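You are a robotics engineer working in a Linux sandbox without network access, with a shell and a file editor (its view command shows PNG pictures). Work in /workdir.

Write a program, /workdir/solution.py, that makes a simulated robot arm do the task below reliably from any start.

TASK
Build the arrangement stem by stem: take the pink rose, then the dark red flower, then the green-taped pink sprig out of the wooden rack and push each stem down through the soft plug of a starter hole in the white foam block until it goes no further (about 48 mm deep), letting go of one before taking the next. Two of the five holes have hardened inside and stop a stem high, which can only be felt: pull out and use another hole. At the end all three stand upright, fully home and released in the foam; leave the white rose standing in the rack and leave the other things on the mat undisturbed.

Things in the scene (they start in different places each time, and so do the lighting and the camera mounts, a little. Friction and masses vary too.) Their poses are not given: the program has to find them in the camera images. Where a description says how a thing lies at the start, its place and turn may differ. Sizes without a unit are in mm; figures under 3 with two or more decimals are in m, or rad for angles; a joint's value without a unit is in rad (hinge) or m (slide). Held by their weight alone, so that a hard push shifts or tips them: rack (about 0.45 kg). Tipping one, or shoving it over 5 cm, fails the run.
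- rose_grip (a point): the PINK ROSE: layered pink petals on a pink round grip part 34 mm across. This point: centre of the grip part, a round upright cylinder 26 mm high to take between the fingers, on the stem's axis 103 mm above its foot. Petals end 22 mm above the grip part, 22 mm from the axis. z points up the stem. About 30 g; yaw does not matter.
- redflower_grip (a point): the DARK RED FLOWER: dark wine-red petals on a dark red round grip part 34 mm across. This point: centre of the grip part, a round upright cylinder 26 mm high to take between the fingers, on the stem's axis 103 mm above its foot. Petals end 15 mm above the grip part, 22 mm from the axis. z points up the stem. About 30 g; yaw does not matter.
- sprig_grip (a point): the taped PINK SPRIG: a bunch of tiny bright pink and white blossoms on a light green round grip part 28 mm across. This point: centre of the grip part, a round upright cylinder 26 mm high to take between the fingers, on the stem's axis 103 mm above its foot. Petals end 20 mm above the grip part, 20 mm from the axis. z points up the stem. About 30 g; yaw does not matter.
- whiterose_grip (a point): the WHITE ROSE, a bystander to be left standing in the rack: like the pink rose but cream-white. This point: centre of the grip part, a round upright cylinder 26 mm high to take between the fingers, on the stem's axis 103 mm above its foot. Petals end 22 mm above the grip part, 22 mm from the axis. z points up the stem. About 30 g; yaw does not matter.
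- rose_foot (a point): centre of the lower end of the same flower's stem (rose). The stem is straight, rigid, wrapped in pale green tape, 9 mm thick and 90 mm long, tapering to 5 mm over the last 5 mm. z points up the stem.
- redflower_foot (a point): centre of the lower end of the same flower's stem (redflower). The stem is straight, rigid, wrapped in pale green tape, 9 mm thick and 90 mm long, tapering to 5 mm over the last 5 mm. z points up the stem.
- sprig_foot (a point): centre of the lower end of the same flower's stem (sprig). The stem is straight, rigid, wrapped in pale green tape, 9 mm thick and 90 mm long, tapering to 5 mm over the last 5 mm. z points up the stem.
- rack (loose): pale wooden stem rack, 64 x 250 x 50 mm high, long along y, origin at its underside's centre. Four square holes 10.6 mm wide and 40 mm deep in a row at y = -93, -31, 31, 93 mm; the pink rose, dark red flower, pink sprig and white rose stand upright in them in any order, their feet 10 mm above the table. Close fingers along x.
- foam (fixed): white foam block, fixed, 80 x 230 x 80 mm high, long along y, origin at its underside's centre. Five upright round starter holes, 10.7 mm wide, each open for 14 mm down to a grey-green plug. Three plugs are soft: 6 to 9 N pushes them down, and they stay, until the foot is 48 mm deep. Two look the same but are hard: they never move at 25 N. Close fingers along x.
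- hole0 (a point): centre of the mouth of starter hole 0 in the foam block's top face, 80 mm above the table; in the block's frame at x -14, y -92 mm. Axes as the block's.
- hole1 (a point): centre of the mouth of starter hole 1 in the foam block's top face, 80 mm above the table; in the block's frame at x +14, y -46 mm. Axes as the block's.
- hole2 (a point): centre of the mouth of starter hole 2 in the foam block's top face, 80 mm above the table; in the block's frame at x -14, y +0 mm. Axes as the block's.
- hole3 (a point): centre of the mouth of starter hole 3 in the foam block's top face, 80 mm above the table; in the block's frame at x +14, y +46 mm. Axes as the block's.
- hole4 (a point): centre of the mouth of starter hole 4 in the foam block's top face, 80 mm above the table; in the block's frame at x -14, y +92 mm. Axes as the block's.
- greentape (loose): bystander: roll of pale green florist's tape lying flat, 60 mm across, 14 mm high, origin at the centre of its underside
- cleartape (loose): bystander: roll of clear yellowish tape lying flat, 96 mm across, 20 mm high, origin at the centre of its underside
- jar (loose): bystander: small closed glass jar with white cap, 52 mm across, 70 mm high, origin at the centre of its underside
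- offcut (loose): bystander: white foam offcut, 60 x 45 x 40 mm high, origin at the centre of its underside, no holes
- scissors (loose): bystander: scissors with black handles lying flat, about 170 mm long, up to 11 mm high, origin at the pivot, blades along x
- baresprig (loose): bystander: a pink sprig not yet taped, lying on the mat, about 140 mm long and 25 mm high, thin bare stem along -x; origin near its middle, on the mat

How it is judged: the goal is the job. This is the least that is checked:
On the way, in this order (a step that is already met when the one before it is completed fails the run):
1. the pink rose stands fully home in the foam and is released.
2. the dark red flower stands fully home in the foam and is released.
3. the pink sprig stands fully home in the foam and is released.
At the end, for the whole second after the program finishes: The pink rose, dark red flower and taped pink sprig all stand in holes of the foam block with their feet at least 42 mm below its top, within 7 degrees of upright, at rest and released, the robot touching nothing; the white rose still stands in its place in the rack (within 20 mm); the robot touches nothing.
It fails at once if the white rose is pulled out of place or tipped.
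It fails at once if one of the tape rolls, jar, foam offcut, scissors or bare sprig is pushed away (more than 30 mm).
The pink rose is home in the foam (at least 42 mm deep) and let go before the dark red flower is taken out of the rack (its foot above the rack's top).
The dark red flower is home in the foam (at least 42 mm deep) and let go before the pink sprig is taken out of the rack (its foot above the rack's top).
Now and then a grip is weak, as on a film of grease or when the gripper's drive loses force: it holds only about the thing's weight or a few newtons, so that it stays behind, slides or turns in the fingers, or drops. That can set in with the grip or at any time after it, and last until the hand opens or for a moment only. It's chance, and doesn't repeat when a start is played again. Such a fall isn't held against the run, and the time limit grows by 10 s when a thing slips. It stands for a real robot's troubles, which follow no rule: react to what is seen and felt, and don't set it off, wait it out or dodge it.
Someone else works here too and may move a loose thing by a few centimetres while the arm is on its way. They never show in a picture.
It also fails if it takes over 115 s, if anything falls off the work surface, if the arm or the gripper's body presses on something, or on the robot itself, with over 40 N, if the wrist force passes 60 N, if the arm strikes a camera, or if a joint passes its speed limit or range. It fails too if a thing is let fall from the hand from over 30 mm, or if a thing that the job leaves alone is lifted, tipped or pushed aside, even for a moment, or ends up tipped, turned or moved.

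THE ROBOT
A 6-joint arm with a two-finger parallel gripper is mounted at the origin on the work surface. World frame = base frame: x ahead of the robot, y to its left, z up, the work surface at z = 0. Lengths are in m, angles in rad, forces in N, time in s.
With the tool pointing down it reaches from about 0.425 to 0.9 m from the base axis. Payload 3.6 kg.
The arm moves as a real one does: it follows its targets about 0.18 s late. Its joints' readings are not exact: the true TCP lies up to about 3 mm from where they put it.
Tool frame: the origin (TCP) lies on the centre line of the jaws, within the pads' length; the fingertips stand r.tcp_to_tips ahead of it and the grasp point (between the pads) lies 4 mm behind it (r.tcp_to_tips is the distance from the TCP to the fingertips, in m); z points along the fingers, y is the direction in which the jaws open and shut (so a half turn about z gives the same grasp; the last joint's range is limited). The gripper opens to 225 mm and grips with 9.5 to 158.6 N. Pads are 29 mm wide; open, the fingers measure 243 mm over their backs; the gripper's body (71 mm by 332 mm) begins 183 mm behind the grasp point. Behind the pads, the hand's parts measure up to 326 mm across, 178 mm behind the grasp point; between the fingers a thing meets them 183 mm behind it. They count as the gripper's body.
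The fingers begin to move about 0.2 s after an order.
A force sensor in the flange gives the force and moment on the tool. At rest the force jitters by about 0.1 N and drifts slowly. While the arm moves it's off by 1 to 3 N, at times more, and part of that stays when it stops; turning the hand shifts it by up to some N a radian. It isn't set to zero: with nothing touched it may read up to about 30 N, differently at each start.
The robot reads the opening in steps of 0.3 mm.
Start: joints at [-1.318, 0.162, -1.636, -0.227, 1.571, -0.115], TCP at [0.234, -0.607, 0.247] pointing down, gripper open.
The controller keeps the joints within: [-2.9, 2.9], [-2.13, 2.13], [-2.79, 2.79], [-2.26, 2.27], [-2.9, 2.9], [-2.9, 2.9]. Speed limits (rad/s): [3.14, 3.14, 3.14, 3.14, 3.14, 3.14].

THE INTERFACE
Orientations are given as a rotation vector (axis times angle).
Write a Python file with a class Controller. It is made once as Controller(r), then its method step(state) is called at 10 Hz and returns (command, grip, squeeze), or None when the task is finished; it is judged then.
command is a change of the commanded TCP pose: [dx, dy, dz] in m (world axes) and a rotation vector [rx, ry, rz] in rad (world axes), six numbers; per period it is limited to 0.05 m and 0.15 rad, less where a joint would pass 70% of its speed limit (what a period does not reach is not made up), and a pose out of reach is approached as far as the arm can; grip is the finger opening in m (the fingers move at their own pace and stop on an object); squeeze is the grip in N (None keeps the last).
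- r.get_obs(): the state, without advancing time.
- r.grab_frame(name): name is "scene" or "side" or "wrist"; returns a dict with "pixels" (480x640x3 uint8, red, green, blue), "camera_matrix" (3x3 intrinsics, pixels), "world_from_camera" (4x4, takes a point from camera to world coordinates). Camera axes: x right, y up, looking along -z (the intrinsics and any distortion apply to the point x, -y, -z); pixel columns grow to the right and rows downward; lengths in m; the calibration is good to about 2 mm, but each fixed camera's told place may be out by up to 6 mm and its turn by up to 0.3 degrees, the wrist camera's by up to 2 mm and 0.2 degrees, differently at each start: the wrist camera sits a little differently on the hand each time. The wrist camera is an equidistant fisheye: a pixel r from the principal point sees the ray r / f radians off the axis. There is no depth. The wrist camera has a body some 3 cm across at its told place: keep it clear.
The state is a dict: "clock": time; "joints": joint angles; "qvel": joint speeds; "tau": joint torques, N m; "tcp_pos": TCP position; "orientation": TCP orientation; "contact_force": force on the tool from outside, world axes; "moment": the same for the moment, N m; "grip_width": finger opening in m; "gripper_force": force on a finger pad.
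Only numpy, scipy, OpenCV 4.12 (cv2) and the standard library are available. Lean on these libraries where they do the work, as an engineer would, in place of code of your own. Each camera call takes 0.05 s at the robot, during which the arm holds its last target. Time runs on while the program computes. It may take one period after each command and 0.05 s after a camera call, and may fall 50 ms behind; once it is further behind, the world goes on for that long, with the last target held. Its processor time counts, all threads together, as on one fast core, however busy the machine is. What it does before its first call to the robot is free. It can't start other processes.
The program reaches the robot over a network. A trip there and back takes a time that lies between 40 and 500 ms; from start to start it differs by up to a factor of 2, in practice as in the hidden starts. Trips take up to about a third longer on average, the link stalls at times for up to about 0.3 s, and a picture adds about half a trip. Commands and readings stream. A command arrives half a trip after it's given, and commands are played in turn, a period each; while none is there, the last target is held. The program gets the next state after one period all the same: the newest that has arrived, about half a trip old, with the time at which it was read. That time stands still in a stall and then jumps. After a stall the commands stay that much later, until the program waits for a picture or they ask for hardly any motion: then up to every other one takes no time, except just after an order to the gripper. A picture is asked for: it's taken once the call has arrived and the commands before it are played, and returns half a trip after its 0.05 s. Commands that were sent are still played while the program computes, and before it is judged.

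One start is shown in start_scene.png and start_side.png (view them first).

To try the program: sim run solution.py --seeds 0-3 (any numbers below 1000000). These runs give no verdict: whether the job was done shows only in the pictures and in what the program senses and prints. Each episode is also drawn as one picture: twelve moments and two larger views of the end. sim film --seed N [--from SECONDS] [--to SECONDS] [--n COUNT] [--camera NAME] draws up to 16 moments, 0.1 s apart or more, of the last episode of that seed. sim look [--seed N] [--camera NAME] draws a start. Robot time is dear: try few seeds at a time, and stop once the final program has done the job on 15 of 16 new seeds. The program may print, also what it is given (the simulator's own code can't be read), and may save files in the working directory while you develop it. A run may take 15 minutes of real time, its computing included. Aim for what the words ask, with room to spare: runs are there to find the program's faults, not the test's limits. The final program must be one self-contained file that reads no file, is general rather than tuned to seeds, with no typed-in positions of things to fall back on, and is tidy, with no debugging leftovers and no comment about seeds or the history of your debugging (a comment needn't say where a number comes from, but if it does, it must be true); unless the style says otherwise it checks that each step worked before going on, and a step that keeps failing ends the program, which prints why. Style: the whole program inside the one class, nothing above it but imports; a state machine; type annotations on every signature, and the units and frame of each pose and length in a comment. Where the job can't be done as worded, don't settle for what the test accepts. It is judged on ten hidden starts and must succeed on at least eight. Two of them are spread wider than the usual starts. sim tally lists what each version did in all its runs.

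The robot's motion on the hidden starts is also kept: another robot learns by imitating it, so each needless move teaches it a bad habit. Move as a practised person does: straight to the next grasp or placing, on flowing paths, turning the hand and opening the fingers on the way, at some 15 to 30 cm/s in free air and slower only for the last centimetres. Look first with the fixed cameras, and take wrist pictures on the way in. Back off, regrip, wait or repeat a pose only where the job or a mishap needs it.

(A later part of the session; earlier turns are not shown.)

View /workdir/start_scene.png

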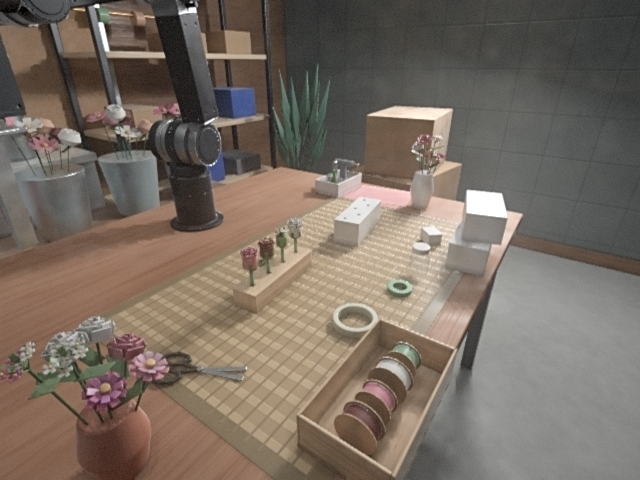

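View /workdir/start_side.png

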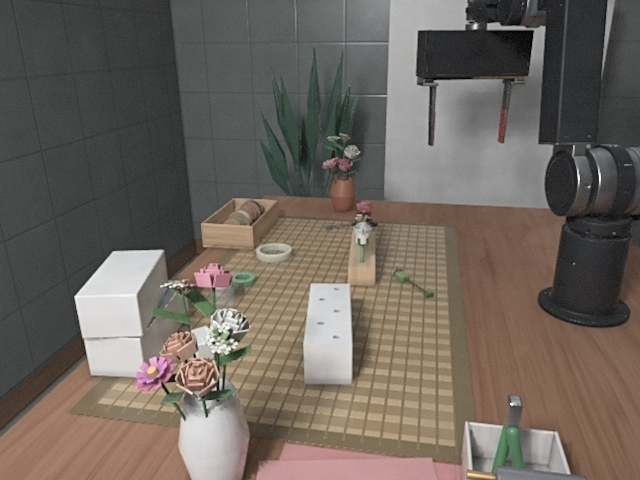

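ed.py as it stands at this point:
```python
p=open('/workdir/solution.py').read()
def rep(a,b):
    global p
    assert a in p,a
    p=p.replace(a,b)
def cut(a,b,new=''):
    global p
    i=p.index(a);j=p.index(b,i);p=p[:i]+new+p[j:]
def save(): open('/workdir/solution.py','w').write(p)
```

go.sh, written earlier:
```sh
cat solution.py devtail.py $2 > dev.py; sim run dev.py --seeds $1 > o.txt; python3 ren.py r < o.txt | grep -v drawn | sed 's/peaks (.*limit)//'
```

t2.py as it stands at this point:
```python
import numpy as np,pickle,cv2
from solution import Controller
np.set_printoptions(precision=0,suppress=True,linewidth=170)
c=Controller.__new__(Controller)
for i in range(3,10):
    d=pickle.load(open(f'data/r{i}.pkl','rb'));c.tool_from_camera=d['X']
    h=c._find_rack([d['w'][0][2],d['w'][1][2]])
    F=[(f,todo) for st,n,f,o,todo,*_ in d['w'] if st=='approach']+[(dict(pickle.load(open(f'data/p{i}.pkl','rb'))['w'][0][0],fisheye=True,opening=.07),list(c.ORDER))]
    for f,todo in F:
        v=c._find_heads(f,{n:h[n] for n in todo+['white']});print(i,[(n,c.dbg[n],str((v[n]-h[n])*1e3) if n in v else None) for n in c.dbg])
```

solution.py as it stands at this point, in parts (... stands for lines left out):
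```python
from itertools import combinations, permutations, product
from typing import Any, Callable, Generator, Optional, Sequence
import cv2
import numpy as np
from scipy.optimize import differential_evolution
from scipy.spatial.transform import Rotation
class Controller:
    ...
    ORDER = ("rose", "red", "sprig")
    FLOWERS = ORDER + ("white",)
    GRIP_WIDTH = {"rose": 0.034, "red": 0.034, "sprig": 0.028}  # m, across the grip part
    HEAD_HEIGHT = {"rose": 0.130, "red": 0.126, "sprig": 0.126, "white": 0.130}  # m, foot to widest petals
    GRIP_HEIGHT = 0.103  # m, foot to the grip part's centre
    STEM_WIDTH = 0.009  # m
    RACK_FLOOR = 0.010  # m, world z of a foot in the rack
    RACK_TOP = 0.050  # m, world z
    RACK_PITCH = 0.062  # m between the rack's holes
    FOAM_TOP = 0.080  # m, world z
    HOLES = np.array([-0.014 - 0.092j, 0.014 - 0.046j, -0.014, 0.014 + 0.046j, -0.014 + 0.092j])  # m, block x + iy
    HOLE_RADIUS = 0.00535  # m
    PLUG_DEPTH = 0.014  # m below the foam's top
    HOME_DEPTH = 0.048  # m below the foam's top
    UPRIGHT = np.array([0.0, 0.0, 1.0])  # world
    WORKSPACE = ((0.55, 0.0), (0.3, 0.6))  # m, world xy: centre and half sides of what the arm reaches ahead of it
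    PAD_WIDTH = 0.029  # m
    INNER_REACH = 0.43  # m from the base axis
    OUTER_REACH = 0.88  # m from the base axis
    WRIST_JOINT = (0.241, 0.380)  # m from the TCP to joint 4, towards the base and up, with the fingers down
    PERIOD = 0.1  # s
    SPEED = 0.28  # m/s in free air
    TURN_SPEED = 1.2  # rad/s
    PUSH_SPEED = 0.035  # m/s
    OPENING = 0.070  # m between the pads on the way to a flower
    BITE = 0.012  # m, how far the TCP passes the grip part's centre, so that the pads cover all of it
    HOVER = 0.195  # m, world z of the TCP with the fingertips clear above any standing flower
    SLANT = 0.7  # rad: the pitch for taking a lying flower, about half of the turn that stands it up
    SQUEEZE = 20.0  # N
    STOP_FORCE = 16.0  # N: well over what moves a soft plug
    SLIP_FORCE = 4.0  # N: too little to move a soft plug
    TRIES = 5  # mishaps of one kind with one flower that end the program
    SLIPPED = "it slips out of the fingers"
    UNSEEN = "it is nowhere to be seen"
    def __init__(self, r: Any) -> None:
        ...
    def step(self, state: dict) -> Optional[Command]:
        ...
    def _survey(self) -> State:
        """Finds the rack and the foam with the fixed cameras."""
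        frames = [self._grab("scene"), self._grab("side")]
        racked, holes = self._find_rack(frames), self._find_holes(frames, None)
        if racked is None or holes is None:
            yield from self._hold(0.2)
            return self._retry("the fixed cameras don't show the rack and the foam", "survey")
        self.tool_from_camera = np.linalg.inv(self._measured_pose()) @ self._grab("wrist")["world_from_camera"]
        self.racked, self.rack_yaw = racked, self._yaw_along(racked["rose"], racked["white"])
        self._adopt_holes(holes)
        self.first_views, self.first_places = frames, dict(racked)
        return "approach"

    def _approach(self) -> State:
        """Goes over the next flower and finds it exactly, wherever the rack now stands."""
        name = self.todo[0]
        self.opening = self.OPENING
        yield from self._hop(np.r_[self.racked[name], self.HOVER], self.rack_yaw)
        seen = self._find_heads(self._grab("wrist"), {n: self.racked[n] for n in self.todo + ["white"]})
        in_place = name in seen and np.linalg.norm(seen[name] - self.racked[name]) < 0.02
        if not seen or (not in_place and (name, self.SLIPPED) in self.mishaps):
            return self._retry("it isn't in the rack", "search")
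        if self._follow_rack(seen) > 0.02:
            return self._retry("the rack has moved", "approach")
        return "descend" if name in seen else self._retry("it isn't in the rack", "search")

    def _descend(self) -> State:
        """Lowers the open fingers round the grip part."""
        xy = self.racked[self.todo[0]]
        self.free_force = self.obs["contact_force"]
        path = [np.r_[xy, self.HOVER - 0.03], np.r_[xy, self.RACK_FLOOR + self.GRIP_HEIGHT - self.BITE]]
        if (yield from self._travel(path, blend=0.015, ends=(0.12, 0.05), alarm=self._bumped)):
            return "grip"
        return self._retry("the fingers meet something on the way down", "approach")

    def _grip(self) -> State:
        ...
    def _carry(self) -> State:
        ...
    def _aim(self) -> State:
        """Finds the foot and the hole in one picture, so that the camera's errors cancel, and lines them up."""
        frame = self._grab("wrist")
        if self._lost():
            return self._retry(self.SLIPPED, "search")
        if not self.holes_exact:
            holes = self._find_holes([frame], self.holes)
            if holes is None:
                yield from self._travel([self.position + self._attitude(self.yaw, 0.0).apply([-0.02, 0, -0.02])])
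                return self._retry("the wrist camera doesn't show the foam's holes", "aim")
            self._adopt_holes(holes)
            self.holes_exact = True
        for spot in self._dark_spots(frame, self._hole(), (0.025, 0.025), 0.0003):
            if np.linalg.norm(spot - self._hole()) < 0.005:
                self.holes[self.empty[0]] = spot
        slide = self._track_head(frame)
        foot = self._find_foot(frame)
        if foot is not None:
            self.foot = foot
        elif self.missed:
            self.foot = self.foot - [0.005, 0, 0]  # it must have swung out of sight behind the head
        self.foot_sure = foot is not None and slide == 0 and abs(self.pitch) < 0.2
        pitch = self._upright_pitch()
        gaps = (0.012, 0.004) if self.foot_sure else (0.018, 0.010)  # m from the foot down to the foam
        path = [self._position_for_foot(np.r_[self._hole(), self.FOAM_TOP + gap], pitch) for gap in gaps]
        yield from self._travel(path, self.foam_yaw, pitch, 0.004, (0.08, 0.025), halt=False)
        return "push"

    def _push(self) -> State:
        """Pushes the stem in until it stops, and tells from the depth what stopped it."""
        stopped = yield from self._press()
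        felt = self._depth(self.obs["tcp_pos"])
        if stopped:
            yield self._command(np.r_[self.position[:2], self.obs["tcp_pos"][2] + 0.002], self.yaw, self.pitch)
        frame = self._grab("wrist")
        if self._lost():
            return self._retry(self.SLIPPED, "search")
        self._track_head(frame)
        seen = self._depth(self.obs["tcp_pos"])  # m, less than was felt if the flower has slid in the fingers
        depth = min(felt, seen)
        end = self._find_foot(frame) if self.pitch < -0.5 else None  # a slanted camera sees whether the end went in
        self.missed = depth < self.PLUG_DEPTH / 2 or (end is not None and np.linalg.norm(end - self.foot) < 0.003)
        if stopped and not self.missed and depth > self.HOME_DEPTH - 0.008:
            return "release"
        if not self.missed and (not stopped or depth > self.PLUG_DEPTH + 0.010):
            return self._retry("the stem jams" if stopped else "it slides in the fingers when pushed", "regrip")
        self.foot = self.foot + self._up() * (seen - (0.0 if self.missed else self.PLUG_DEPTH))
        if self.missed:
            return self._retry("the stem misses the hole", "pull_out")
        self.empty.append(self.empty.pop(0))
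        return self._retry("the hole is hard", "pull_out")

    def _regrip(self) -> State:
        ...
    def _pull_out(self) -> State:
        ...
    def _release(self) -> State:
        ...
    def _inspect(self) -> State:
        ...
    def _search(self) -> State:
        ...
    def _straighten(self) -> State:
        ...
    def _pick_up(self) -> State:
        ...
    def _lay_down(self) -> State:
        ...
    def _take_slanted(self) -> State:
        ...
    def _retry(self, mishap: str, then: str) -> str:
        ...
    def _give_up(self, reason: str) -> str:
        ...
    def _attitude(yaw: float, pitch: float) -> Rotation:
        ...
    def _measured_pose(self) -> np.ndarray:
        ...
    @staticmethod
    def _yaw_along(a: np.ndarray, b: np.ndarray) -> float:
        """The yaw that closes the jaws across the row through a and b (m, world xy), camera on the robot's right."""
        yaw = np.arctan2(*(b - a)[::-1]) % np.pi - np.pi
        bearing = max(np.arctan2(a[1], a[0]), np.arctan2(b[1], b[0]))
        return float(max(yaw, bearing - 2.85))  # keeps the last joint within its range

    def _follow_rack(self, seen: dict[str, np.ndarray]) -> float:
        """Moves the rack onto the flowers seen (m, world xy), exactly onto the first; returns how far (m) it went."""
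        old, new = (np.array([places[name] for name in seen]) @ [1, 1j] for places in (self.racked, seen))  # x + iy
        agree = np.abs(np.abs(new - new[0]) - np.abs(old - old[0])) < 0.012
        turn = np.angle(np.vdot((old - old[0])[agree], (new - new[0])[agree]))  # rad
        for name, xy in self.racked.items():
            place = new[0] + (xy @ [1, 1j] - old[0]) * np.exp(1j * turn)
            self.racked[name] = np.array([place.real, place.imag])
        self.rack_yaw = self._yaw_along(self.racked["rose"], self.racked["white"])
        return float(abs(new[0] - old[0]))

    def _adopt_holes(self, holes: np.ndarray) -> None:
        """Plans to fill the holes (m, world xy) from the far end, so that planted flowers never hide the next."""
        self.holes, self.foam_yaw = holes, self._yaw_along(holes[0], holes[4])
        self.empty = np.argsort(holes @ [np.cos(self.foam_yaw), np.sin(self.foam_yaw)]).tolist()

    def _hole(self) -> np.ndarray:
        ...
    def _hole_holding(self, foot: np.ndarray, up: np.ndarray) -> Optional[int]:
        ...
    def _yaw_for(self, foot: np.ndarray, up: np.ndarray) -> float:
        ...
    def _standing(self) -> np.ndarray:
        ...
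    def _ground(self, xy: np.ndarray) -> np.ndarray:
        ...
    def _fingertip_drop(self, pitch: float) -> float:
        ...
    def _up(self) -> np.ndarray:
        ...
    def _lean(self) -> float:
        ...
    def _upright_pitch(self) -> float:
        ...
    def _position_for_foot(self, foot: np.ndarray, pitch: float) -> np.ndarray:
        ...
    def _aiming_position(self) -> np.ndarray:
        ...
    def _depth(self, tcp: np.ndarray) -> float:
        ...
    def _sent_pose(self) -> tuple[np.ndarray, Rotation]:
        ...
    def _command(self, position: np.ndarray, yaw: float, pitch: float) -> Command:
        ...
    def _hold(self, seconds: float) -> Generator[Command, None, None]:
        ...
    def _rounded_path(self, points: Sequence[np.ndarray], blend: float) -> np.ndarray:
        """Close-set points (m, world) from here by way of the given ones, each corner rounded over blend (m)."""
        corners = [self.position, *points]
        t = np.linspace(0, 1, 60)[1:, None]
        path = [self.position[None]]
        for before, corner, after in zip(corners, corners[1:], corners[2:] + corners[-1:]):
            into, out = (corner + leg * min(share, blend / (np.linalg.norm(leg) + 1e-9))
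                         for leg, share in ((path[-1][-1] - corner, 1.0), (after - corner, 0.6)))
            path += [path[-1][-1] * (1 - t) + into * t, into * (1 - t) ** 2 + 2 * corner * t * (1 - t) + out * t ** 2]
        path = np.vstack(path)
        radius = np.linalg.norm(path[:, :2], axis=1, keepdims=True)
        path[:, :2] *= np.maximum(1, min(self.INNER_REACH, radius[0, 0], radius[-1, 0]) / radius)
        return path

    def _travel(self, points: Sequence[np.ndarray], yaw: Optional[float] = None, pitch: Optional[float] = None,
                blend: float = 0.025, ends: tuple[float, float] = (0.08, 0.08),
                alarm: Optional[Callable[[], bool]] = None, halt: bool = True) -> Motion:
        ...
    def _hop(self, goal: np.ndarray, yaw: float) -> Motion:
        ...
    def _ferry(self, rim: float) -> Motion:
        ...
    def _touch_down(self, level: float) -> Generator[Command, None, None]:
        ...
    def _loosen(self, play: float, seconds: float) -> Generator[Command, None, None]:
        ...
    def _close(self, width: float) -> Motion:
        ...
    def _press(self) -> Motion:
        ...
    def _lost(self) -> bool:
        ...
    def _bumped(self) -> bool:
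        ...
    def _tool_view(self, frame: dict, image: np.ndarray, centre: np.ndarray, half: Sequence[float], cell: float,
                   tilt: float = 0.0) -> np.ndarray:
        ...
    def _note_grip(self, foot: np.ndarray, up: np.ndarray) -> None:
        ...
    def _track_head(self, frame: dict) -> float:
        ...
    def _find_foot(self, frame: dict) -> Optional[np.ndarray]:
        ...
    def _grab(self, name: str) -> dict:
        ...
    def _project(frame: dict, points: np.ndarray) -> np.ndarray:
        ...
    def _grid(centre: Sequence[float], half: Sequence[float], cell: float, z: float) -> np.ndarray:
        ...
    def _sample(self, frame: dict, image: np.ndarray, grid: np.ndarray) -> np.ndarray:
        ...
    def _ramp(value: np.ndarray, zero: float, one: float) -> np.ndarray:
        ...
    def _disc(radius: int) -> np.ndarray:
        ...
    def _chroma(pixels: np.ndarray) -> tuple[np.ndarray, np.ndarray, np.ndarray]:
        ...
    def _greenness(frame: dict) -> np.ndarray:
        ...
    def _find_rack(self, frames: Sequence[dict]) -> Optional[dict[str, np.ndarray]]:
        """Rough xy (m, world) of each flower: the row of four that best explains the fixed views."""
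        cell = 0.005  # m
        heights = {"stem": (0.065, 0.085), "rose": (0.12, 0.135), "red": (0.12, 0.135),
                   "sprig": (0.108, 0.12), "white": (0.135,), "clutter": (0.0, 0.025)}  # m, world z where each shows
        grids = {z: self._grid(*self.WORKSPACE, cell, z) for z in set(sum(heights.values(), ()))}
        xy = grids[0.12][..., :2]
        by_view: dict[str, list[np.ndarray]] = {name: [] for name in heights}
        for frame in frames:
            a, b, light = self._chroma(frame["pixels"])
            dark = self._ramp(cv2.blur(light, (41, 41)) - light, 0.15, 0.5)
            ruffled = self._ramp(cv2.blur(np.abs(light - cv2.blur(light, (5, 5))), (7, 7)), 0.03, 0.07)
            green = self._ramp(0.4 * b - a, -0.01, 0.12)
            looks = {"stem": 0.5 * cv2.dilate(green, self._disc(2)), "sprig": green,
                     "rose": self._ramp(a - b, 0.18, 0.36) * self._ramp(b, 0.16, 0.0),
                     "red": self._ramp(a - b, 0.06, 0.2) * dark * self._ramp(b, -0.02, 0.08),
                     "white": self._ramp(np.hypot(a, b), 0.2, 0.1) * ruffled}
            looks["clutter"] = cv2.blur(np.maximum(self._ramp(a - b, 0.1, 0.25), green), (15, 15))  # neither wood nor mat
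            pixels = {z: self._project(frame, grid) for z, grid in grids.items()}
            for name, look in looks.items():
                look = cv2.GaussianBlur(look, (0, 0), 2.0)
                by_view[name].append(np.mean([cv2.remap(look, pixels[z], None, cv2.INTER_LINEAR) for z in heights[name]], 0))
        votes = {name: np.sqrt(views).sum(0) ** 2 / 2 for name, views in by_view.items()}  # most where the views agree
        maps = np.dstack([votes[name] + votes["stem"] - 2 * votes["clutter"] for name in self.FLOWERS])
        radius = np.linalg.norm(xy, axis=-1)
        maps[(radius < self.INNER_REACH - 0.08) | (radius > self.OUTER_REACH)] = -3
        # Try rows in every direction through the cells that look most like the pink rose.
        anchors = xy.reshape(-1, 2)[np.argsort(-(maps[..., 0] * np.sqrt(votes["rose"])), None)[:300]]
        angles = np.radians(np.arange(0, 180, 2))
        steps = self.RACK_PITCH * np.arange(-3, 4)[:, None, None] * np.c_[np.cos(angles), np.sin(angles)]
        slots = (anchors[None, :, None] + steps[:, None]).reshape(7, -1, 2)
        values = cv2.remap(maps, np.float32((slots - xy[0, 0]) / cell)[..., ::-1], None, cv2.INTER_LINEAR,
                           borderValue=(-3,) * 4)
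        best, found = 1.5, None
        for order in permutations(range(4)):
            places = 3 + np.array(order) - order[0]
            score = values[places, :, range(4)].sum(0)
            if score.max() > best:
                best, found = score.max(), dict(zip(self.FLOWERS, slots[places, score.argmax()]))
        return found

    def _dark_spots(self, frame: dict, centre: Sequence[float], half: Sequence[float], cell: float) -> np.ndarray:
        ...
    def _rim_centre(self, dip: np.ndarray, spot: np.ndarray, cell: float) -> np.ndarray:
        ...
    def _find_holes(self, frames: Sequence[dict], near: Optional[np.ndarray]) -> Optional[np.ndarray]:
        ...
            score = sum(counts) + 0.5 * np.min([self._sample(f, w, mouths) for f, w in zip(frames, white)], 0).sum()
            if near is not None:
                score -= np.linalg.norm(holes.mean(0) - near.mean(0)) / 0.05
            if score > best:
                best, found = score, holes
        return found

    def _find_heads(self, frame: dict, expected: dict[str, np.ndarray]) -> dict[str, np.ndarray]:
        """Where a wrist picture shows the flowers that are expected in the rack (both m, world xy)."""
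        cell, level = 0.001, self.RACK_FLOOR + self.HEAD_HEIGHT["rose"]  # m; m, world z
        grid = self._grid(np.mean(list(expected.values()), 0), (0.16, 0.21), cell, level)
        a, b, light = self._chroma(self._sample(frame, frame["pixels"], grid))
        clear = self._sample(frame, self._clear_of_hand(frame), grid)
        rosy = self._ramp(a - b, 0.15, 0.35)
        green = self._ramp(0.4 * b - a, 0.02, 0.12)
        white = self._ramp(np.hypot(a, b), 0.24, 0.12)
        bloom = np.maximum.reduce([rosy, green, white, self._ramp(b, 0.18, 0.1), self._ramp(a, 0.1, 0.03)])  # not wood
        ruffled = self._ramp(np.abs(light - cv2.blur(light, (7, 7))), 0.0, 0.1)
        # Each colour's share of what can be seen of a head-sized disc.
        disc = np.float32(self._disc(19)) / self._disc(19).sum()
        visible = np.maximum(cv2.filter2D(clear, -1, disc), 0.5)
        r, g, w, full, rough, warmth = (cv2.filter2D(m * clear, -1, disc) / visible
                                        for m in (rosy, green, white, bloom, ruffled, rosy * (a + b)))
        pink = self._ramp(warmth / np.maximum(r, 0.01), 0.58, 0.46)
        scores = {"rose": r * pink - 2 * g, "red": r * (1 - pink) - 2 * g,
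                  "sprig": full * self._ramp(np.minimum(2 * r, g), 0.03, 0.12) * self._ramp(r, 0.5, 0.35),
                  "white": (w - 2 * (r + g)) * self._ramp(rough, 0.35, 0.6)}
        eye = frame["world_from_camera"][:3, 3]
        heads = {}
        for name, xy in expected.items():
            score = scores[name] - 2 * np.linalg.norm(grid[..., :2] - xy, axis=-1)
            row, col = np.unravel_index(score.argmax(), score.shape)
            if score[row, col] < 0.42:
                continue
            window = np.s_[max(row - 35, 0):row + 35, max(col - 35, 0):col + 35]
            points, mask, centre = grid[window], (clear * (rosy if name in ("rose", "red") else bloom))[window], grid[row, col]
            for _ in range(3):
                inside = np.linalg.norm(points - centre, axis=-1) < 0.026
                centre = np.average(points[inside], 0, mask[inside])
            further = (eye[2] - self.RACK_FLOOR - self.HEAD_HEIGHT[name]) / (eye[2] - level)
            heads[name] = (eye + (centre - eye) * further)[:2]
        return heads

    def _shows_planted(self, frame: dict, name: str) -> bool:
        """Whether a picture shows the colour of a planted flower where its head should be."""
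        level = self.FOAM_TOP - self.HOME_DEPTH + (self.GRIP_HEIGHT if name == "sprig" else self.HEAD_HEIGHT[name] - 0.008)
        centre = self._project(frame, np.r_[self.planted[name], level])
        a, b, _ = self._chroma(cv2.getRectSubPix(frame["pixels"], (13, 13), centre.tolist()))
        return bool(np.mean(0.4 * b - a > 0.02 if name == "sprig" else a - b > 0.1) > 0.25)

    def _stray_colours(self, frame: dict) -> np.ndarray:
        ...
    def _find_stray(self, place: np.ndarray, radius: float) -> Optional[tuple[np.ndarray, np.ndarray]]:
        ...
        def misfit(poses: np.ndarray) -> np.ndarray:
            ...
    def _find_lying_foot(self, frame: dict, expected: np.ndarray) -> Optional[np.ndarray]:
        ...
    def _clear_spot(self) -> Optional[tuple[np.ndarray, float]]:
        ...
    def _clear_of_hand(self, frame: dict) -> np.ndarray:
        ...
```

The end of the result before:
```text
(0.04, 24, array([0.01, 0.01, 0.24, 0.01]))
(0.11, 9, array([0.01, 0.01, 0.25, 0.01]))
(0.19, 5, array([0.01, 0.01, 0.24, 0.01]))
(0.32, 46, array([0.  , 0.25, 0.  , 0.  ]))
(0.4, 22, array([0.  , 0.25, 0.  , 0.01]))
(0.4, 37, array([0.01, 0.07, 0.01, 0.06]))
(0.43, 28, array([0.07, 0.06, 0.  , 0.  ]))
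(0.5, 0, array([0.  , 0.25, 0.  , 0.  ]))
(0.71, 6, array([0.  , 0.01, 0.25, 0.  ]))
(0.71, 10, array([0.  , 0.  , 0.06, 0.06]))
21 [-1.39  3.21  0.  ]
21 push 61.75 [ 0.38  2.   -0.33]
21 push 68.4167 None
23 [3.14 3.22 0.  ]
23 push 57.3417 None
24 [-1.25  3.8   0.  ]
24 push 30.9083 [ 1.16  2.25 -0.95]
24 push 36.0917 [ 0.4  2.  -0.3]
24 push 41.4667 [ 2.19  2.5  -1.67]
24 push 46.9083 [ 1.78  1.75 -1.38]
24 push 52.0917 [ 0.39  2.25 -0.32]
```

```bash
cd /workdir; cat > e11.py <<'E'
from ed import *
rep("np.linalg.norm(end - self.foot) < 0.003","np.linalg.norm(end - self.foot) < 0.006")
rep("best, found = 1.5, None","best, found = 2.5, None")
cut("        seen = self._find_heads(self._grab","    def _descend",'''        frame = self._grab("wrist")
        seen = self._find_heads(frame)
        row = self._fit_row(frame, seen)
        found = row is not None and name in seen and np.linalg.norm(seen[name] - row[name]) < 0.015
        below = row is not None and np.linalg.norm(row[name] - self.racked[name]) < 0.02
        if found and below:
            self._adopt_row({n: xy + seen[name] - row[name] for n, xy in row.items()})
            return "descend"
        if row is None or below or (name, self.SLIPPED) in self.mishaps:
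            return self._retry("it isn't in the rack", "search")
        self._adopt_row(row)
        return self._retry("it stands somewhere else", "approach")

''')
rep('        self.racked, self.rack_yaw = racked, self._yaw_along(racked["rose"], racked["white"])\n','        self._adopt_row(racked)\n')
cut("    def _follow_rack","    def _adopt_holes",'''    def _adopt_row(self, row: dict[str, np.ndarray]) -> None:
        """Takes these places (m, world xy) for the flowers in the rack."""
        self.racked, self.rack_yaw = row, self._yaw_along(row["rose"], row["white"])

''')
rep('''def _find_heads(self, frame: dict, expected: dict[str, np.ndarray]) -> dict[str, np.ndarray]:
        """Where a wrist picture shows the flowers that are expected in the rack (both m, world xy)."""''','''def _find_heads(self, frame: dict) -> dict[str, np.ndarray]:
        """Where (m, world xy) a wrist picture shows the flowers that should still be in the rack."""''')
rep("np.mean(list(expected.values()), 0)","np.mean(list(self.racked.values()), 0)")
cut("        for name, xy in expected.items():","            window =",'''        for name in self.todo + ["white"]:
            if scores[name].max() < 0.45:
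                continue
            distance = np.linalg.norm(grid[..., :2] - self.racked[name], axis=-1)  # m from where it is expected
            score = np.where(scores[name] < 0.45, -np.inf, scores[name] - 2 * distance)
            row, col = np.unravel_index(score.argmax(), score.shape)
''')
rep("    def _shows_planted",'''    def _fit_row(self, frame: dict, seen: dict[str, np.ndarray]) -> Optional[dict[str, np.ndarray]]:
        """The four places in the rack that fit the heads in a wrist picture with the least change (m, world xy).

        The rack may have been moved, and the fixed cameras may have had the order wrong where one flower hid another.
        """
        old, new = ({n: complex(*xy) for n, xy in places.items()} for places in (self.racked, seen))  # x + iy
        heading = np.exp(1j * np.angle(old["rose"] - old["white"]))
        turns = [np.angle(((b - a) / heading) ** 2) / 2 for a, b in combinations(new.values(), 2)]  # rad
        plain_view = cv2.erode(self._clear_of_hand(frame), np.ones((51, 51), np.uint8), borderValue=0)
        unseen = np.array([n in self.todo + ["white"] and n not in seen for n in self.FLOWERS])
        anchors = [n for n in new if min(abs(new[n] - place) for place in old.values()) < 0.09]
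        best, found = np.inf, None
        for anchor, turn, slots in product(anchors, [0.0] + [t for t in turns if abs(t) < 0.5], permutations(range(4))):
            steps = np.array(slots) - slots[self.FLOWERS.index(anchor)]
            row = new[anchor] + self.RACK_PITCH * steps * heading * np.exp(1j * turn)
            cost = sum(min(abs(place - old[n]), 0.05) + 5 * min(abs(place - new.get(n, place)), 0.04)
                       for n, place in zip(self.FLOWERS, row))
            if cost < best:
                heads = np.c_[row.real, row.imag, np.full(4, self.RACK_FLOOR + self.HEAD_HEIGHT["rose"])]
                cost += 0.08 * self._sample(frame, plain_view, heads[None])[0] @ unseen
                if cost < best:
                    best, found = cost, dict(zip(self.FLOWERS, heads[:, :2]))
        return found

    def _shows_planted''')
save()
E
python3 e11.py; cat > t7.py <<'E'
import numpy as np,pickle,cv2,time,os
from itertools import permutations
from solution import Controller
np.set_printoptions(precision=0,suppress=True,linewidth=170)
c=Controller.__new__(Controller);bad=0;n=0
for i in range(3,25):
    if i==22: continue
    d=pickle.load(open(f'data/r{i}.pkl','rb'));c.tool_from_camera=d['X']
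    h=c._find_rack([d['w'][0][2],d['w'][1][2]]);o=[]
    S=sorted(h,key=lambda k:h[k][1]);st=h[S[1]]-h[S[0]]
    for k,(f,todo) in enumerate([(f,todo) for s,_,f,_,todo,*_ in d['w'] if s=='approach']):
        c.todo=todo;c.racked=h;t=time.time();seen=c._find_heads(f);row=c._fit_row(f,seen);t=time.time()-t
        o.append((round(max(np.linalg.norm(row[k]-h[k]) for k in h)*1e3),round(1e3*np.linalg.norm(row[todo[0]]-seen[todo[0]]))))
        if k==0:
            for nm,w in (('lo',{S[0]:h[S[3]]+st}),('hi',{S[3]:h[S[0]]-st})):
                if 'rose' in w: continue
                c.racked={**h,**w};r=c._fit_row(f,c._find_heads(f));n+=1
                if max(np.linalg.norm(r[k]-h[k]) for k in h)>.03: bad+=1;o.append(nm)
    print(i,o,round(t,2))
print(bad,n)
E
python3 t7.py
```

```text
3 [(8, 0), (6, 1), (7, 0)] 0.07
4 [(7, 2), (11, 2), (9, 0)] 0.08
5 [(12, 0), (7, 0), (12, 0)] 0.07
6 [(1, 0), (4, 1), (2, 0)] 0.08
7 [(13, 1), (13, 1)] 0.07
8 [(3, 0)] 0.07
9 [(12, 1), (12, 1), (13, 0)] 0.07
10 [(9, 3), (9, 2), (8, 2), (9, 1), (8, 0), (9, 0)] 0.07
11 [(14, 3), (13, 2), (12, 0)] 0.07
12 [(9, 1), (8, 1), (6, 3)] 0.07
13 [(7, 0), 'lo', (8, 2), (8, 2)] 0.07
14 [(6, 1), (4, 0), (5, 0)] 0.07
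15 [(6, 2), (9, 1), (10, 0)] 0.08
16 [(3, 0), (6, 0), (4, 0)] 0.07
17 [(8, 0), (10, 2), (8, 0)] 0.07
18 [(14, 1), (11, 2), (12, 4)] 0.07
19 [(4, 3), (4, 2), (4, 0)] 0.07
20 [(8, 0), (8, 1), (5, 0)] 0.06
21 [(8, 0), (9, 0), (9, 4)] 0.06
23 [(1, 0), 'hi', (3, 1), (3, 0)] 0.07
24 [(10, 2)] 0.08
2 32
```

```bash
cd /workdir; cat inj_drop.py > inj_c.py; cat >> inj_c.py <<'E'
    moved=0
    def _approach(s):
        if s.moved!=len(s.todo):
            s.moved=len(s.todo); a=int(s.w[0][2]['pixels'].sum())+2.2*s.moved
            d=.045*np.array([np.cos(a),np.sin(a)]); print('SHIFT',d*1e3)
            s.racked={n:p+d for n,p in s.racked.items()}
        return (yield from super()._approach())
E
bash go.sh 22-25 inj_c.py
```

```text
seed 22: ran (73.9 s, 1.83 s of it while the program computed)
  : {'wrist_N': 34.86, 'joint_speed': 0.41}
  printed:
    SHIFT [-31.6  32. ]
    0.0 approach | trying again with rose: it stands somewhere else
    4.3 descend | 5.5 grip | 6.4 carry |    slide 0 depth -42.1
       foot [-0.1 -0.4 91.5] [-0.6  0.3 91.5]
    9.9 aim | 10.9 push |    slide 0 depth 48.7
    13.5 release | rose is home in hole 4
    SHIFT [44.5  6.7]
    14.4 approach | trying again with red: it stands somewhere else
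    17.0 descend | 18.2 grip | trying again with red: the grip feels weak
    20.1 carry |    slide 0 depth -38.8
       foot [ 0.1 -0.5 91.2] [-1.7  0.3 91.2]
    22.4 aim | 23.4 push |    slide 0 depth 49.4
    26.2 release | red is home in hole 3
    SHIFT [-20.7 -39.9]
    27.1 approach | trying again with sprig: it stands somewhere else
    30.0 descend | 31.2 grip | 32.0 carry | DROP sprig 0.15
    trying again with sprig: it slips out of the fingers
    34.3 search |    stray (array([572.1, -46.7,  14.7]), array([-35.8,  93.4,  -0.7]))
       stray (array([572.2, -46.6,  16.3]), array([-36.5,  93.1,  -2.2]))
    36.8 pick_up | 40.9 lay_down | 46.4 take_slanted |    lying [-0.3  1.5  0. ]
    50.2 carry |    slide 0 depth -37.9
       foot [67.  -0.5 76.4] [67.5  0.  75.9]
    53.5 aim | 54.6 push |    slide 0 depth 14.5
       foot [67.5  0.  75.9] [58.4  2.5 84.5]
    trying again with sprig: the hole is hard
    57.5 pull_out |    slide 0 depth -39.0
       foot [67.1 -0.  75.6] [67.1  1.5 75.6]
    59.3 aim | 60.5 push |    slide 0 depth 14.4
       foot [67.1  1.5 75.6] [58.6  4.5 83.6]
    trying again with sprig: the hole is hard
    63.0 pull_out |    slide 0 depth -39.2
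       foot [66.8  1.5 75.2] [66.8  3.2 75.2]
    64.9 aim | 65.8 push |    slide 0 depth 48.2
       foot [66.8  3.2 75.2] None
    69.9 release | sprig is home in hole 0
    70.9 inspect | all three stand in the foam
    71.5 done | KEY 98149646
seed 23: ran (62.67 s, 1.58 s of it while the program computed)
  : {'wrist_N': 38.3, 'joint_speed': 0.46}
  printed:
    SHIFT [44.7 -5.4]
    0.0 approach | trying again with rose: it stands somewhere else
    3.5 descend | 4.7 grip | 5.3 carry |    slide 0 depth -41.5
       foot [-0.1 -0.2 91.5] [-1.1  1.  91.5]
    8.9 aim | 10.0 push |    slide 0 depth 14.6
    trying again with rose: the hole is hard
    11.2 pull_out |    slide 0 depth -37.2
       foot [-1.1  1.  90.8] [-0.9  1.  90.8]
    12.5 aim | 13.4 push |    slide 0 depth 48.2
    16.0 release | rose is home in hole 3
    SHIFT [-30.7 -32.9]
    16.8 approach | trying again with red: it stands somewhere else
    19.8 descend | 20.9 grip | 21.6 carry |    slide 0 depth -40.1
       foot [-0.2 -0.2 91.5] [-1.7 -0.3 91.5]
    24.2 aim | 25.1 push |    slide 0 depth 48.9
    27.7 release | red is home in hole 2
    SHIFT [-8.6 44.2]
    28.4 approach | trying again with sprig: it stands somewhere else
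    31.6 descend | 32.8 grip | 33.5 carry | DROP sprig 0.4
    trying again with sprig: it slips out of the fingers
    36.1 search |    stray (array([ 519.8, -152.6,    6.9]), array([-15.1,  98.6,   6.9]))
       stray (array([ 519.1, -152.5,    4.3]), array([-14.4,  98.5,   9.5]))
    38.4 pick_up | 41.5 lay_down | 47.3 take_slanted |    lying [2.1 2.1 0. ]
    50.8 carry |    slide 0 depth -39.0
       foot [66.5 -0.2 76.3] [67.1  1.5 75.8]
    54.2 aim | 55.2 push |    slide 0 depth 48.2
       foot [67.1  1.5 75.8] None
    59.2 release | sprig is home in hole 1
    60.0 inspect | all three stand in the foam
    60.6 done | KEY 101362676
seed 24: ran (46.23 s, 1.31 s of it while the program computed)
  : {'wrist_N': 28.86, 'joint_speed': 0.37}
  printed:
    SHIFT [-45.   -2.1]
    0.0 approach | trying again with rose: it stands somewhere else
    4.0 descend | 5.1 grip | 5.8 carry | DROP rose 0.4
    trying again with rose: it slips out of the fingers
    8.5 search |    stray (array([528.2,  83.9,   4.4]), array([-38.2,  91.1,  15.5]))
       stray (array([528.4,  84.8,   6.5]), array([-39.6,  91.2,  10.8]))
    11.1 pick_up | 15.1 lay_down | 20.2 take_slanted |    lying [0.  0.5 0. ]
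    24.1 carry |    slide 0 depth -39.9
       foot [64.1 -0.4 78.6] [64.7 -3.  78.1]
    27.1 aim | 28.2 push |    slide 0 depth 4.7
       foot [64.7 -3.  78.1] [65.8 -1.2 77.1]
    trying again with rose: the stem misses the hole
    30.5 pull_out |    slide 0 depth -36.3
       foot [61.5 -2.9 74.5] [65.7 -1.7 70.9]
    31.7 aim | 32.8 push |    slide 0 depth 12.7
       foot [65.7 -1.7 70.9] [59.4  0.  76.9]
    trying again with rose: the hole is hard
    35.4 pull_out |    slide 0 depth -35.4
       foot [66.6 -1.8 71.8] [65.7 -1.3 72.7]
    36.8 aim | 37.9 push |    slide 0 depth 48.4
       foot [65.7 -1.3 72.7] None
    42.3 release | rose is home in hole 3
    43.2 inspect | all three stand in the foam
    43.9 done | KEY 98642946
seed 25: ran (71.98 s, 1.8 s of it while the program computed)
  : {'wrist_N': 29.25, 'joint_speed': 0.43}
  printed:
    SHIFT [ -9.6 -44. ]
    0.0 approach | trying again with rose: it stands somewhere else
    3.6 descend | 4.8 grip | 5.5 carry |    slide 0 depth -43.3
       foot [-0.  -0.3 91.4] [-1.5 -2.5 91.4]
    8.7 aim | 9.7 push |    slide 8 depth 48.9
    14.5 release | rose is home in hole 4
    SHIFT [-29.9  33.6]
    15.3 approach | trying again with red: it stands somewhere else
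    18.1 descend | 19.2 grip | 19.9 carry |    slide 0 depth -43.5
       foot [-0.  -0.3 91.4] [-1.  -0.5 91.4]
    22.7 aim | 23.7 push |    slide 0 depth 14.7
    trying again with red: the hole is hard
    24.9 pull_out |    slide 0 depth -36.8
       foot [-1.  -0.5 90.7] [-1.  -0.5 90.7]
    26.2 aim | 27.2 push |    slide 0 depth 14.2
    trying again with red: the hole is hard
    28.4 pull_out |    slide 0 depth -36.1
       foot [-1.  -0.5 90.5] [-0.8  0.3 90.5]
    29.8 aim | 30.8 push |    slide 0 depth 48.3
    33.4 release | red is home in hole 1
    SHIFT [44.8  4.4]
    34.1 approach | trying again with sprig: it stands somewhere else
    36.3 descend | 37.5 grip | 38.3 carry | DROP sprig 0.15
    trying again with sprig: it slips out of the fingers
    40.4 search |    stray (array([617.4, -50.4,  62.7]), array([ 87.8,  -7.6, -47.3]))
       stray (array([615.9, -55.1,  62.8]), array([ 88. ,  -3. , -47.4]))
    44.5 pick_up | 48.3 lay_down | 55.5 take_slanted |    lying [-0.6  1.4  0. ]
    59.6 carry |    slide 0 depth -35.6
       foot [66.9 -0.6 76.4] [66.2 -2.5 77.1]
    62.9 aim | 64.0 push |    slide -8 depth 56.2
       foot [71.6 -2.6 83. ] None
    68.2 release | sprig is home in hole 0
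    69.2 inspect | all three stand in the foam
    69.8 done | KEY 93626138
4 run
```

```bash
cd /workdir; python3 - <<'E'
import ast,re
s=open('solution.py').read();t=ast.parse(s)
print([type(n).__name__ for n in t.body],len(s.splitlines()),max(map(len,s.splitlines())))
for f in ast.walk(t):
    if isinstance(f,ast.FunctionDef):
        if f.returns is None or any(a.annotation is None and a.arg!='self' for a in f.args.args): print('ann',f.name)
        st={n.id for n in ast.walk(f) if isinstance(n,ast.Name) and isinstance(n.ctx,ast.Store)};ld={n.id for n in ast.walk(f) if isinstance(n,ast.Name) and isinstance(n.ctx,ast.Load)}
        if st-ld-{'_'}: print('unused',f.name,st-ld)
        if s.count(f.name)<2: print('uncalled',f.name)
print([c for c in re.findall(r'(?m)^    ([A-Z_]+) =',s) if s.count(c)<2],re.findall('dbg|seed',s))
E
sed -n '/finding things/,/def _shows_planted/p' solution.py
```

```text
['ImportFrom', 'ImportFrom', 'Import', 'Import', 'ImportFrom', 'ImportFrom', 'ClassDef'] 1070 130
uncalled __init__
unused _rounded_path {'before'}
unused _dark_spots {'labels'}
[] []
    # ------------------------------------------------------------------ finding things

    def _find_rack(self, frames: Sequence[dict]) -> Optional[dict[str, np.ndarray]]:
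        """Rough xy (m, world) of each flower: the row of four that best explains the fixed views."""
        cell = 0.005  # m
        heights = {"stem": (0.065, 0.085), "rose": (0.12, 0.135), "red": (0.12, 0.135),
                   "sprig": (0.108, 0.12), "white": (0.135,), "clutter": (0.0, 0.025)}  # m, world z where each shows
        grids = {z: self._grid(*self.WORKSPACE, cell, z) for z in set(sum(heights.values(), ()))}
        xy = grids[0.12][..., :2]
        by_view: dict[str, list[np.ndarray]] = {name: [] for name in heights}
        for frame in frames:
            a, b, light = self._chroma(frame["pixels"])
            dark = self._ramp(cv2.blur(light, (41, 41)) - light, 0.15, 0.5)
            ruffled = self._ramp(cv2.blur(np.abs(light - cv2.blur(light, (5, 5))), (7, 7)), 0.03, 0.07)
            green = self._ramp(0.4 * b - a, -0.01, 0.12)
            looks = {"stem": 0.5 * cv2.dilate(green, self._disc(2)), "sprig": green,
                     "rose": self._ramp(a - b, 0.18, 0.36) * self._ramp(b, 0.16, 0.0),
                     "red": self._ramp(a - b, 0.06, 0.2) * dark * self._ramp(b, -0.02, 0.08),
                     "white": self._ramp(np.hypot(a, b), 0.2, 0.1) * ruffled}
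            looks["clutter"] = cv2.blur(np.maximum(self._ramp(a - b, 0.1, 0.25), green), (15, 15))  # neither wood nor mat
            pixels = {z: self._project(frame, grid) for z, grid in grids.items()}
            for name, look in looks.items():
                look = cv2.GaussianBlur(look, (0, 0), 2.0)
                by_view[name].append(np.mean([cv2.remap(look, pixels[z], None, cv2.INTER_LINEAR) for z in heights[name]], 0))
        votes = {name: np.sqrt(views).sum(0) ** 2 / 2 for name, views in by_view.items()}  # most where the views agree
        maps = np.dstack([votes[name] + votes["stem"] - 2 * votes["clutter"] for name in self.FLOWERS])
        radius = np.linalg.norm(xy, axis=-1)
        maps[(radius < self.INNER_REACH - 0.08) | (radius > self.OUTER_REACH)] = -3
        # Try rows in every direction through the cells that look most like the pink rose.
        anchors = xy.reshape(-1, 2)[np.argsort(-(maps[..., 0] * np.sqrt(votes["rose"])), None)[:300]]
        angles = np.radians(np.arange(0, 180, 2))
        steps = self.RACK_PITCH * np.arange(-3, 4)[:, None, None] * np.c_[np.cos(angles), np.sin(angles)]
        slots = (anchors[None, :, None] + steps[:, None]).reshape(7, -1, 2)
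        values = cv2.remap(maps, np.float32((slots - xy[0, 0]) / cell)[..., ::-1], None, cv2.INTER_LINEAR,
                           borderValue=(-3,) * 4)
        best, found = 2.5, None
        for order in permutations(range(4)):
            places = 3 + np.array(order) - order[0]
            score = values[places, :, range(4)].sum(0)
            if score.max() > best:
                best, found = score.max(), dict(zip(self.FLOWERS, slots[places, score.argmax()]))
        return found

    def _dark_spots(self, frame: dict, centre: Sequence[float], half: Sequence[float], cell: float) -> np.ndarray:
        """xy (m, world) of the hole-sized dark spots on plain white at the height of the foam's top."""
        grid = self._grid(centre, half, cell, self.FOAM_TOP)
        top = self._sample(frame, frame["pixels"], grid)
        a, b, light = self._chroma(top)
        size = 2 * round(0.009 / cell) + 1
        dip = cv2.morphologyEx(light, cv2.MORPH_BLACKHAT, np.ones((size, size), np.uint8))
        count, labels, stats, centres = cv2.connectedComponentsWithStats(np.uint8(dip > (0.25 if frame["fisheye"] else 0.13)))
        angles = np.linspace(0, 2 * np.pi, 16, endpoint=False)
        ring = (0.010 if frame["fisheye"] else 0.015) / cell * np.c_[np.cos(angles), np.sin(angles)]
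        surface = np.dstack([np.hypot(a, b), light])
        spots = []
        for i in range(1, count):
            sides, area = stats[i, 2:4] * cell, stats[i, 4] * cell ** 2  # m, m^2
            least, most = (0.009, 0.015) if frame["fisheye"] else (0.005, 0.026)  # m across
            if sides.min() < least or sides.max() > most or area < 0.7 * least ** 2:
                continue
            colour, shade = cv2.remap(surface, np.float32(centres[i] + ring)[None], None, cv2.INTER_LINEAR)[0].T
            if np.percentile(colour, 75) < 0.12 and np.median(np.abs(shade - np.roll(shade, 1))) < 0.03:
                spot = self._rim_centre(dip, centres[i], cell) if frame["fisheye"] else centres[i]
                spots.append(grid[0, 0, :2] + spot[::-1] * cell)
        return np.reshape(spots, (-1, 2))

    def _rim_centre(self, dip: np.ndarray, spot: np.ndarray, cell: float) -> np.ndarray:
        """A hole's centre (cells, each cell m wide) from its rim: a lit wall pulls the dark spot off centre."""
        off_rim = (np.linalg.norm(self._grid((0, 0), (0.0078, 0.0078), cell, 0.0), axis=-1) - self.HOLE_RADIUS) / 0.0005
        edge = np.float32(-off_rim * np.exp(-off_rim ** 2 / 2))
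        play = round(0.002 / cell)
        patch = cv2.getRectSubPix(self._ramp(dip, 0.05, 0.35), (len(edge) + 2 * play,) * 2, tuple(spot))
        return spot + cv2.minMaxLoc(cv2.matchTemplate(patch, edge, cv2.TM_CCORR))[3] - play

    def _find_holes(self, frames: Sequence[dict], near: Optional[np.ndarray]) -> Optional[np.ndarray]:
        """xy (m, world) of the five holes, from their zigzag; near is an earlier estimate of them, if any."""
        area = (*self.WORKSPACE, 0.002) if near is None else (near.mean(0), np.ptp(near, axis=0) / 2 + 0.06, 0.0006)
        spots = [self._dark_spots(frame, *area) @ [1, 1j] for frame in frames]  # x + iy
        white = [self._ramp(np.hypot(*self._chroma(frame["pixels"])[:2]), 0.16, 0.08) for frame in frames]
        model = self.HOLES
        fits = []  # (frame's index, number of holes seen, the five holes)
        for view, seen in enumerate(spots):
            for i, j in combinations(range(5), 2):
                span = seen[None, :] - seen[:, None]
                for p, q in np.argwhere(np.abs(np.abs(span) - abs(model[j] - model[i])) < 0.005):
                    guess = seen[p] + (model - model[i]) * span[p, q] / (model[j] - model[i])
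                    miss = np.abs(guess[:, None] - seen)
                    hit = miss.min(1) < 0.004
                    fitted = np.polyval(np.polyfit(model[hit], seen[miss.argmin(1)[hit]], 1), model)
                    holes = np.c_[fitted.real, fitted.imag]
                    if not any(v == view and np.abs(h - holes).max() < 1e-6 for v, _, h in fits):
                        fits.append((view, hit.sum(), holes))
        best, found = (5.0 if near is None else 2.0), None
        for view, count, holes in fits:
            agreeing = [(count, holes)] + [(c, h) for v, c, h in fits if v != view and np.abs(h - holes).max() < 0.04][:1]
            counts = [c for c, _ in agreeing]
            holes = np.average([h for _, h in agreeing], 0, counts)
            mouths = np.c_[holes, np.full(5, self.FOAM_TOP)][None]
            score = sum(counts) + 0.5 * np.min([self._sample(f, w, mouths) for f, w in zip(frames, white)], 0).sum()
            if near is not None:
                score -= np.linalg.norm(holes.mean(0) - near.mean(0)) / 0.05
            if score > best:
                best, found = score, holes
        return found

    def _find_heads(self, frame: dict) -> dict[str, np.ndarray]:
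        """Where (m, world xy) a wrist picture shows the flowers that should still be in the rack."""
        cell, level = 0.001, self.RACK_FLOOR + self.HEAD_HEIGHT["rose"]  # m; m, world z
        grid = self._grid(np.mean(list(self.racked.values()), 0), (0.16, 0.21), cell, level)
        a, b, light = self._chroma(self._sample(frame, frame["pixels"], grid))
        clear = self._sample(frame, self._clear_of_hand(frame), grid)
        rosy = self._ramp(a - b, 0.15, 0.35)
        green = self._ramp(0.4 * b - a, 0.02, 0.12)
        white = self._ramp(np.hypot(a, b), 0.24, 0.12)
        bloom = np.maximum.reduce([rosy, green, white, self._ramp(b, 0.18, 0.1), self._ramp(a, 0.1, 0.03)])  # not wood
        ruffled = self._ramp(np.abs(light - cv2.blur(light, (7, 7))), 0.0, 0.1)
        # Each colour's share of what can be seen of a head-sized disc.
        disc = np.float32(self._disc(19)) / self._disc(19).sum()
        visible = np.maximum(cv2.filter2D(clear, -1, disc), 0.5)
        r, g, w, full, rough, warmth = (cv2.filter2D(m * clear, -1, disc) / visible
                                        for m in (rosy, green, white, bloom, ruffled, rosy * (a + b)))
        pink = self._ramp(warmth / np.maximum(r, 0.01), 0.58, 0.46)
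        scores = {"rose": r * pink - 2 * g, "red": r * (1 - pink) - 2 * g,
                  "sprig": full * self._ramp(np.minimum(2 * r, g), 0.03, 0.12) * self._ramp(r, 0.5, 0.35),
                  "white": (w - 2 * (r + g)) * self._ramp(rough, 0.35, 0.6)}
        eye = frame["world_from_camera"][:3, 3]
        heads = {}
        for name in self.todo + ["white"]:
            if scores[name].max() < 0.45:
                continue
            distance = np.linalg.norm(grid[..., :2] - self.racked[name], axis=-1)  # m from where it is expected
            score = np.where(scores[name] < 0.45, -np.inf, scores[name] - 2 * distance)
            row, col = np.unravel_index(score.argmax(), score.shape)
            window = np.s_[max(row - 35, 0):row + 35, max(col - 35, 0):col + 35]
            points, mask, centre = grid[window], (clear * (rosy if name in ("rose", "red") else bloom))[window], grid[row, col]
            for _ in range(3):
                inside = np.linalg.norm(points - centre, axis=-1) < 0.026
                centre = np.average(points[inside], 0, mask[inside])
            further = (eye[2] - self.RACK_FLOOR - self.HEAD_HEIGHT[name]) / (eye[2] - level)
            heads[name] = (eye + (centre - eye) * further)[:2]
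        return heads

    def _fit_row(self, frame: dict, seen: dict[str, np.ndarray]) -> Optional[dict[str, np.ndarray]]:
        """The four places in the rack that fit the heads in a wrist picture with the least change (m, world xy).

        The rack may have been moved, and the fixed cameras may have had the order wrong where one flower hid another.
        """
        old, new = ({n: complex(*xy) for n, xy in places.items()} for places in (self.racked, seen))  # x + iy
        heading = np.exp(1j * np.angle(old["rose"] - old["white"]))
        turns = [np.angle(((b - a) / heading) ** 2) / 2 for a, b in combinations(new.values(), 2)]  # rad
        plain_view = cv2.erode(self._clear_of_hand(frame), np.ones((51, 51), np.uint8), borderValue=0)
        unseen = np.array([n in self.todo + ["white"] and n not in seen for n in self.FLOWERS])
        anchors = [n for n in new if min(abs(new[n] - place) for place in old.values()) < 0.09]
        best, found = np.inf, None
        for anchor, turn, slots in product(anchors, [0.0] + [t for t in turns if abs(t) < 0.5], permutations(range(4))):
            steps = np.array(slots) - slots[self.FLOWERS.index(anchor)]
            row = new[anchor] + self.RACK_PITCH * steps * heading * np.exp(1j * turn)
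            cost = sum(min(abs(place - old[n]), 0.05) + 5 * min(abs(place - new.get(n, place)), 0.04)
                       for n, place in zip(self.FLOWERS, row))
            if cost < best:
                heads = np.c_[row.real, row.imag, np.full(4, self.RACK_FLOOR + self.HEAD_HEIGHT["rose"])]
                cost += 0.08 * self._sample(frame, plain_view, heads[None])[0] @ unseen
                if cost < best:
                    best, found = cost, dict(zip(self.FLOWERS, heads[:, :2]))
        return found

    def _shows_planted(self, frame: dict, name: str) -> bool:
```

```bash
cd /workdir; cat > e12.py <<'E'
from ed import *
rep("for before, corner, after in zip(corners, corners[1:], corners[2:] + corners[-1:]):","for corner, after in zip(points, [*points[1:], points[-1]]):")
rep("        corners = [self.position, *points]\n","")
rep("count, labels, stats","count, _, stats")
rep("        votes = {name: np.sqrt(views).sum(0) ** 2 / 2 for name, views in by_view.items()}  # most where the views agree\n",
"        # A colour counts most where the two views agree on it.\n        votes = {name: np.sqrt(np.abs(views)).sum(0) ** 2 / 2 for name, views in by_view.items()}\n")
rep('''            points, mask, centre = grid[window], (clear * (rosy if name in ("rose", "red") else bloom))[window], grid[row, col]
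''','''            points, centre = grid[window], grid[row, col]  # m, world
            mask = (clear * (rosy if name in ("rose", "red") else bloom))[window]
''')
save()
E
python3 e12.py; md5sum solution.py; sim run solution.py --seeds 100-107 | tee f1.txt | sed 's/peaks (.*limit)//' | grep -v "is home"
```

```text
4b8df4b02b7552ea3aebfb3325c66dfb  solution.py
seed 100: ran (42.23 s, 1.02 s of it while the program computed)
  : {'wrist_N': 28.15, 'joint_speed': 0.44}
  printed:
    trying again with sprig: the hole is hard
    giving up: no longer seen in the foam: red
seed 101: ran (45.96 s, 1.24 s of it while the program computed)
  : {'wrist_N': 30.85, 'joint_speed': 0.45}
  printed:
    trying again with rose: the grip feels weak
    trying again with red: the hole is hard
    trying again with red: the hole is hard
    all three stand in the foam
seed 102: ran (47.93 s, 1.18 s of it while the program computed)
  : {'wrist_N': 28.53, 'joint_speed': 0.27}
  printed:
    trying again with rose: the grip feels weak
    trying again with red: the hole is hard
    trying again with sprig: the hole is hard
    all three stand in the foam
seed 103: ran (44.82 s, 1.14 s of it while the program computed)
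  : {'wrist_N': 29.08, 'joint_speed': 0.41}
  printed:
    trying again with rose: the hole is hard
    trying again with rose: the hole is hard
    trying again with red: the grip feels weak
    all three stand in the foam
seed 104: ran (44.78 s, 1.23 s of it while the program computed)
  : {'wrist_N': 31.43, 'joint_speed': 0.4}
  printed:
    trying again with rose: the hole is hard
    trying again with sprig: the hole is hard
    all three stand in the foam
seed 105: ran (49.32 s, 1.14 s of it while the program computed)
  : {'wrist_N': 30.56, 'joint_speed': 0.28}
  printed:
    trying again with rose: the grip feels weak
    trying again with red: the hole is hard
    trying again with red: the hole is hard
    all three stand in the foam
seed 106: ran (51.8 s, 3.08 s of it while the program computed)
  : {'wrist_N': 31.17, 'joint_speed': 0.34}
  printed:
    trying again with red: the hole is hard
    trying again with red: the hole is hard
    trying again with sprig: it isn't in the rack
    trying again with sprig: it isn't in the rack
    trying again with sprig: it isn't in the rack
    trying again with sprig: it isn't in the rack
    giving up with sprig: it isn't in the rack
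seed 107: ran (49.17 s, 1.22 s of it while the program computed)
  : {'wrist_N': 32.35, 'joint_speed': 0.28}
  printed:
    trying again with sprig: the hole is hard
    trying again with sprig: the hole is hard
    all three stand in the foam
seed 100 drawn, picture: /workdir/pics/film_78_100.png
seed 101 drawn, picture: /workdir/pics/film_78_101.png
seed 102 drawn, picture: /workdir/pics/film_78_102.png
seed 103 drawn, picture: /workdir/pics/film_78_103.png
seed 104 drawn, picture: /workdir/pics/film_78_104.png
seed 105 drawn, picture: /workdir/pics/film_78_105.png
seed 106 drawn, picture: /workdir/pics/film_78_106.png
seed 107 drawn, picture: /workdir/pics/film_78_107.png
8 run
```

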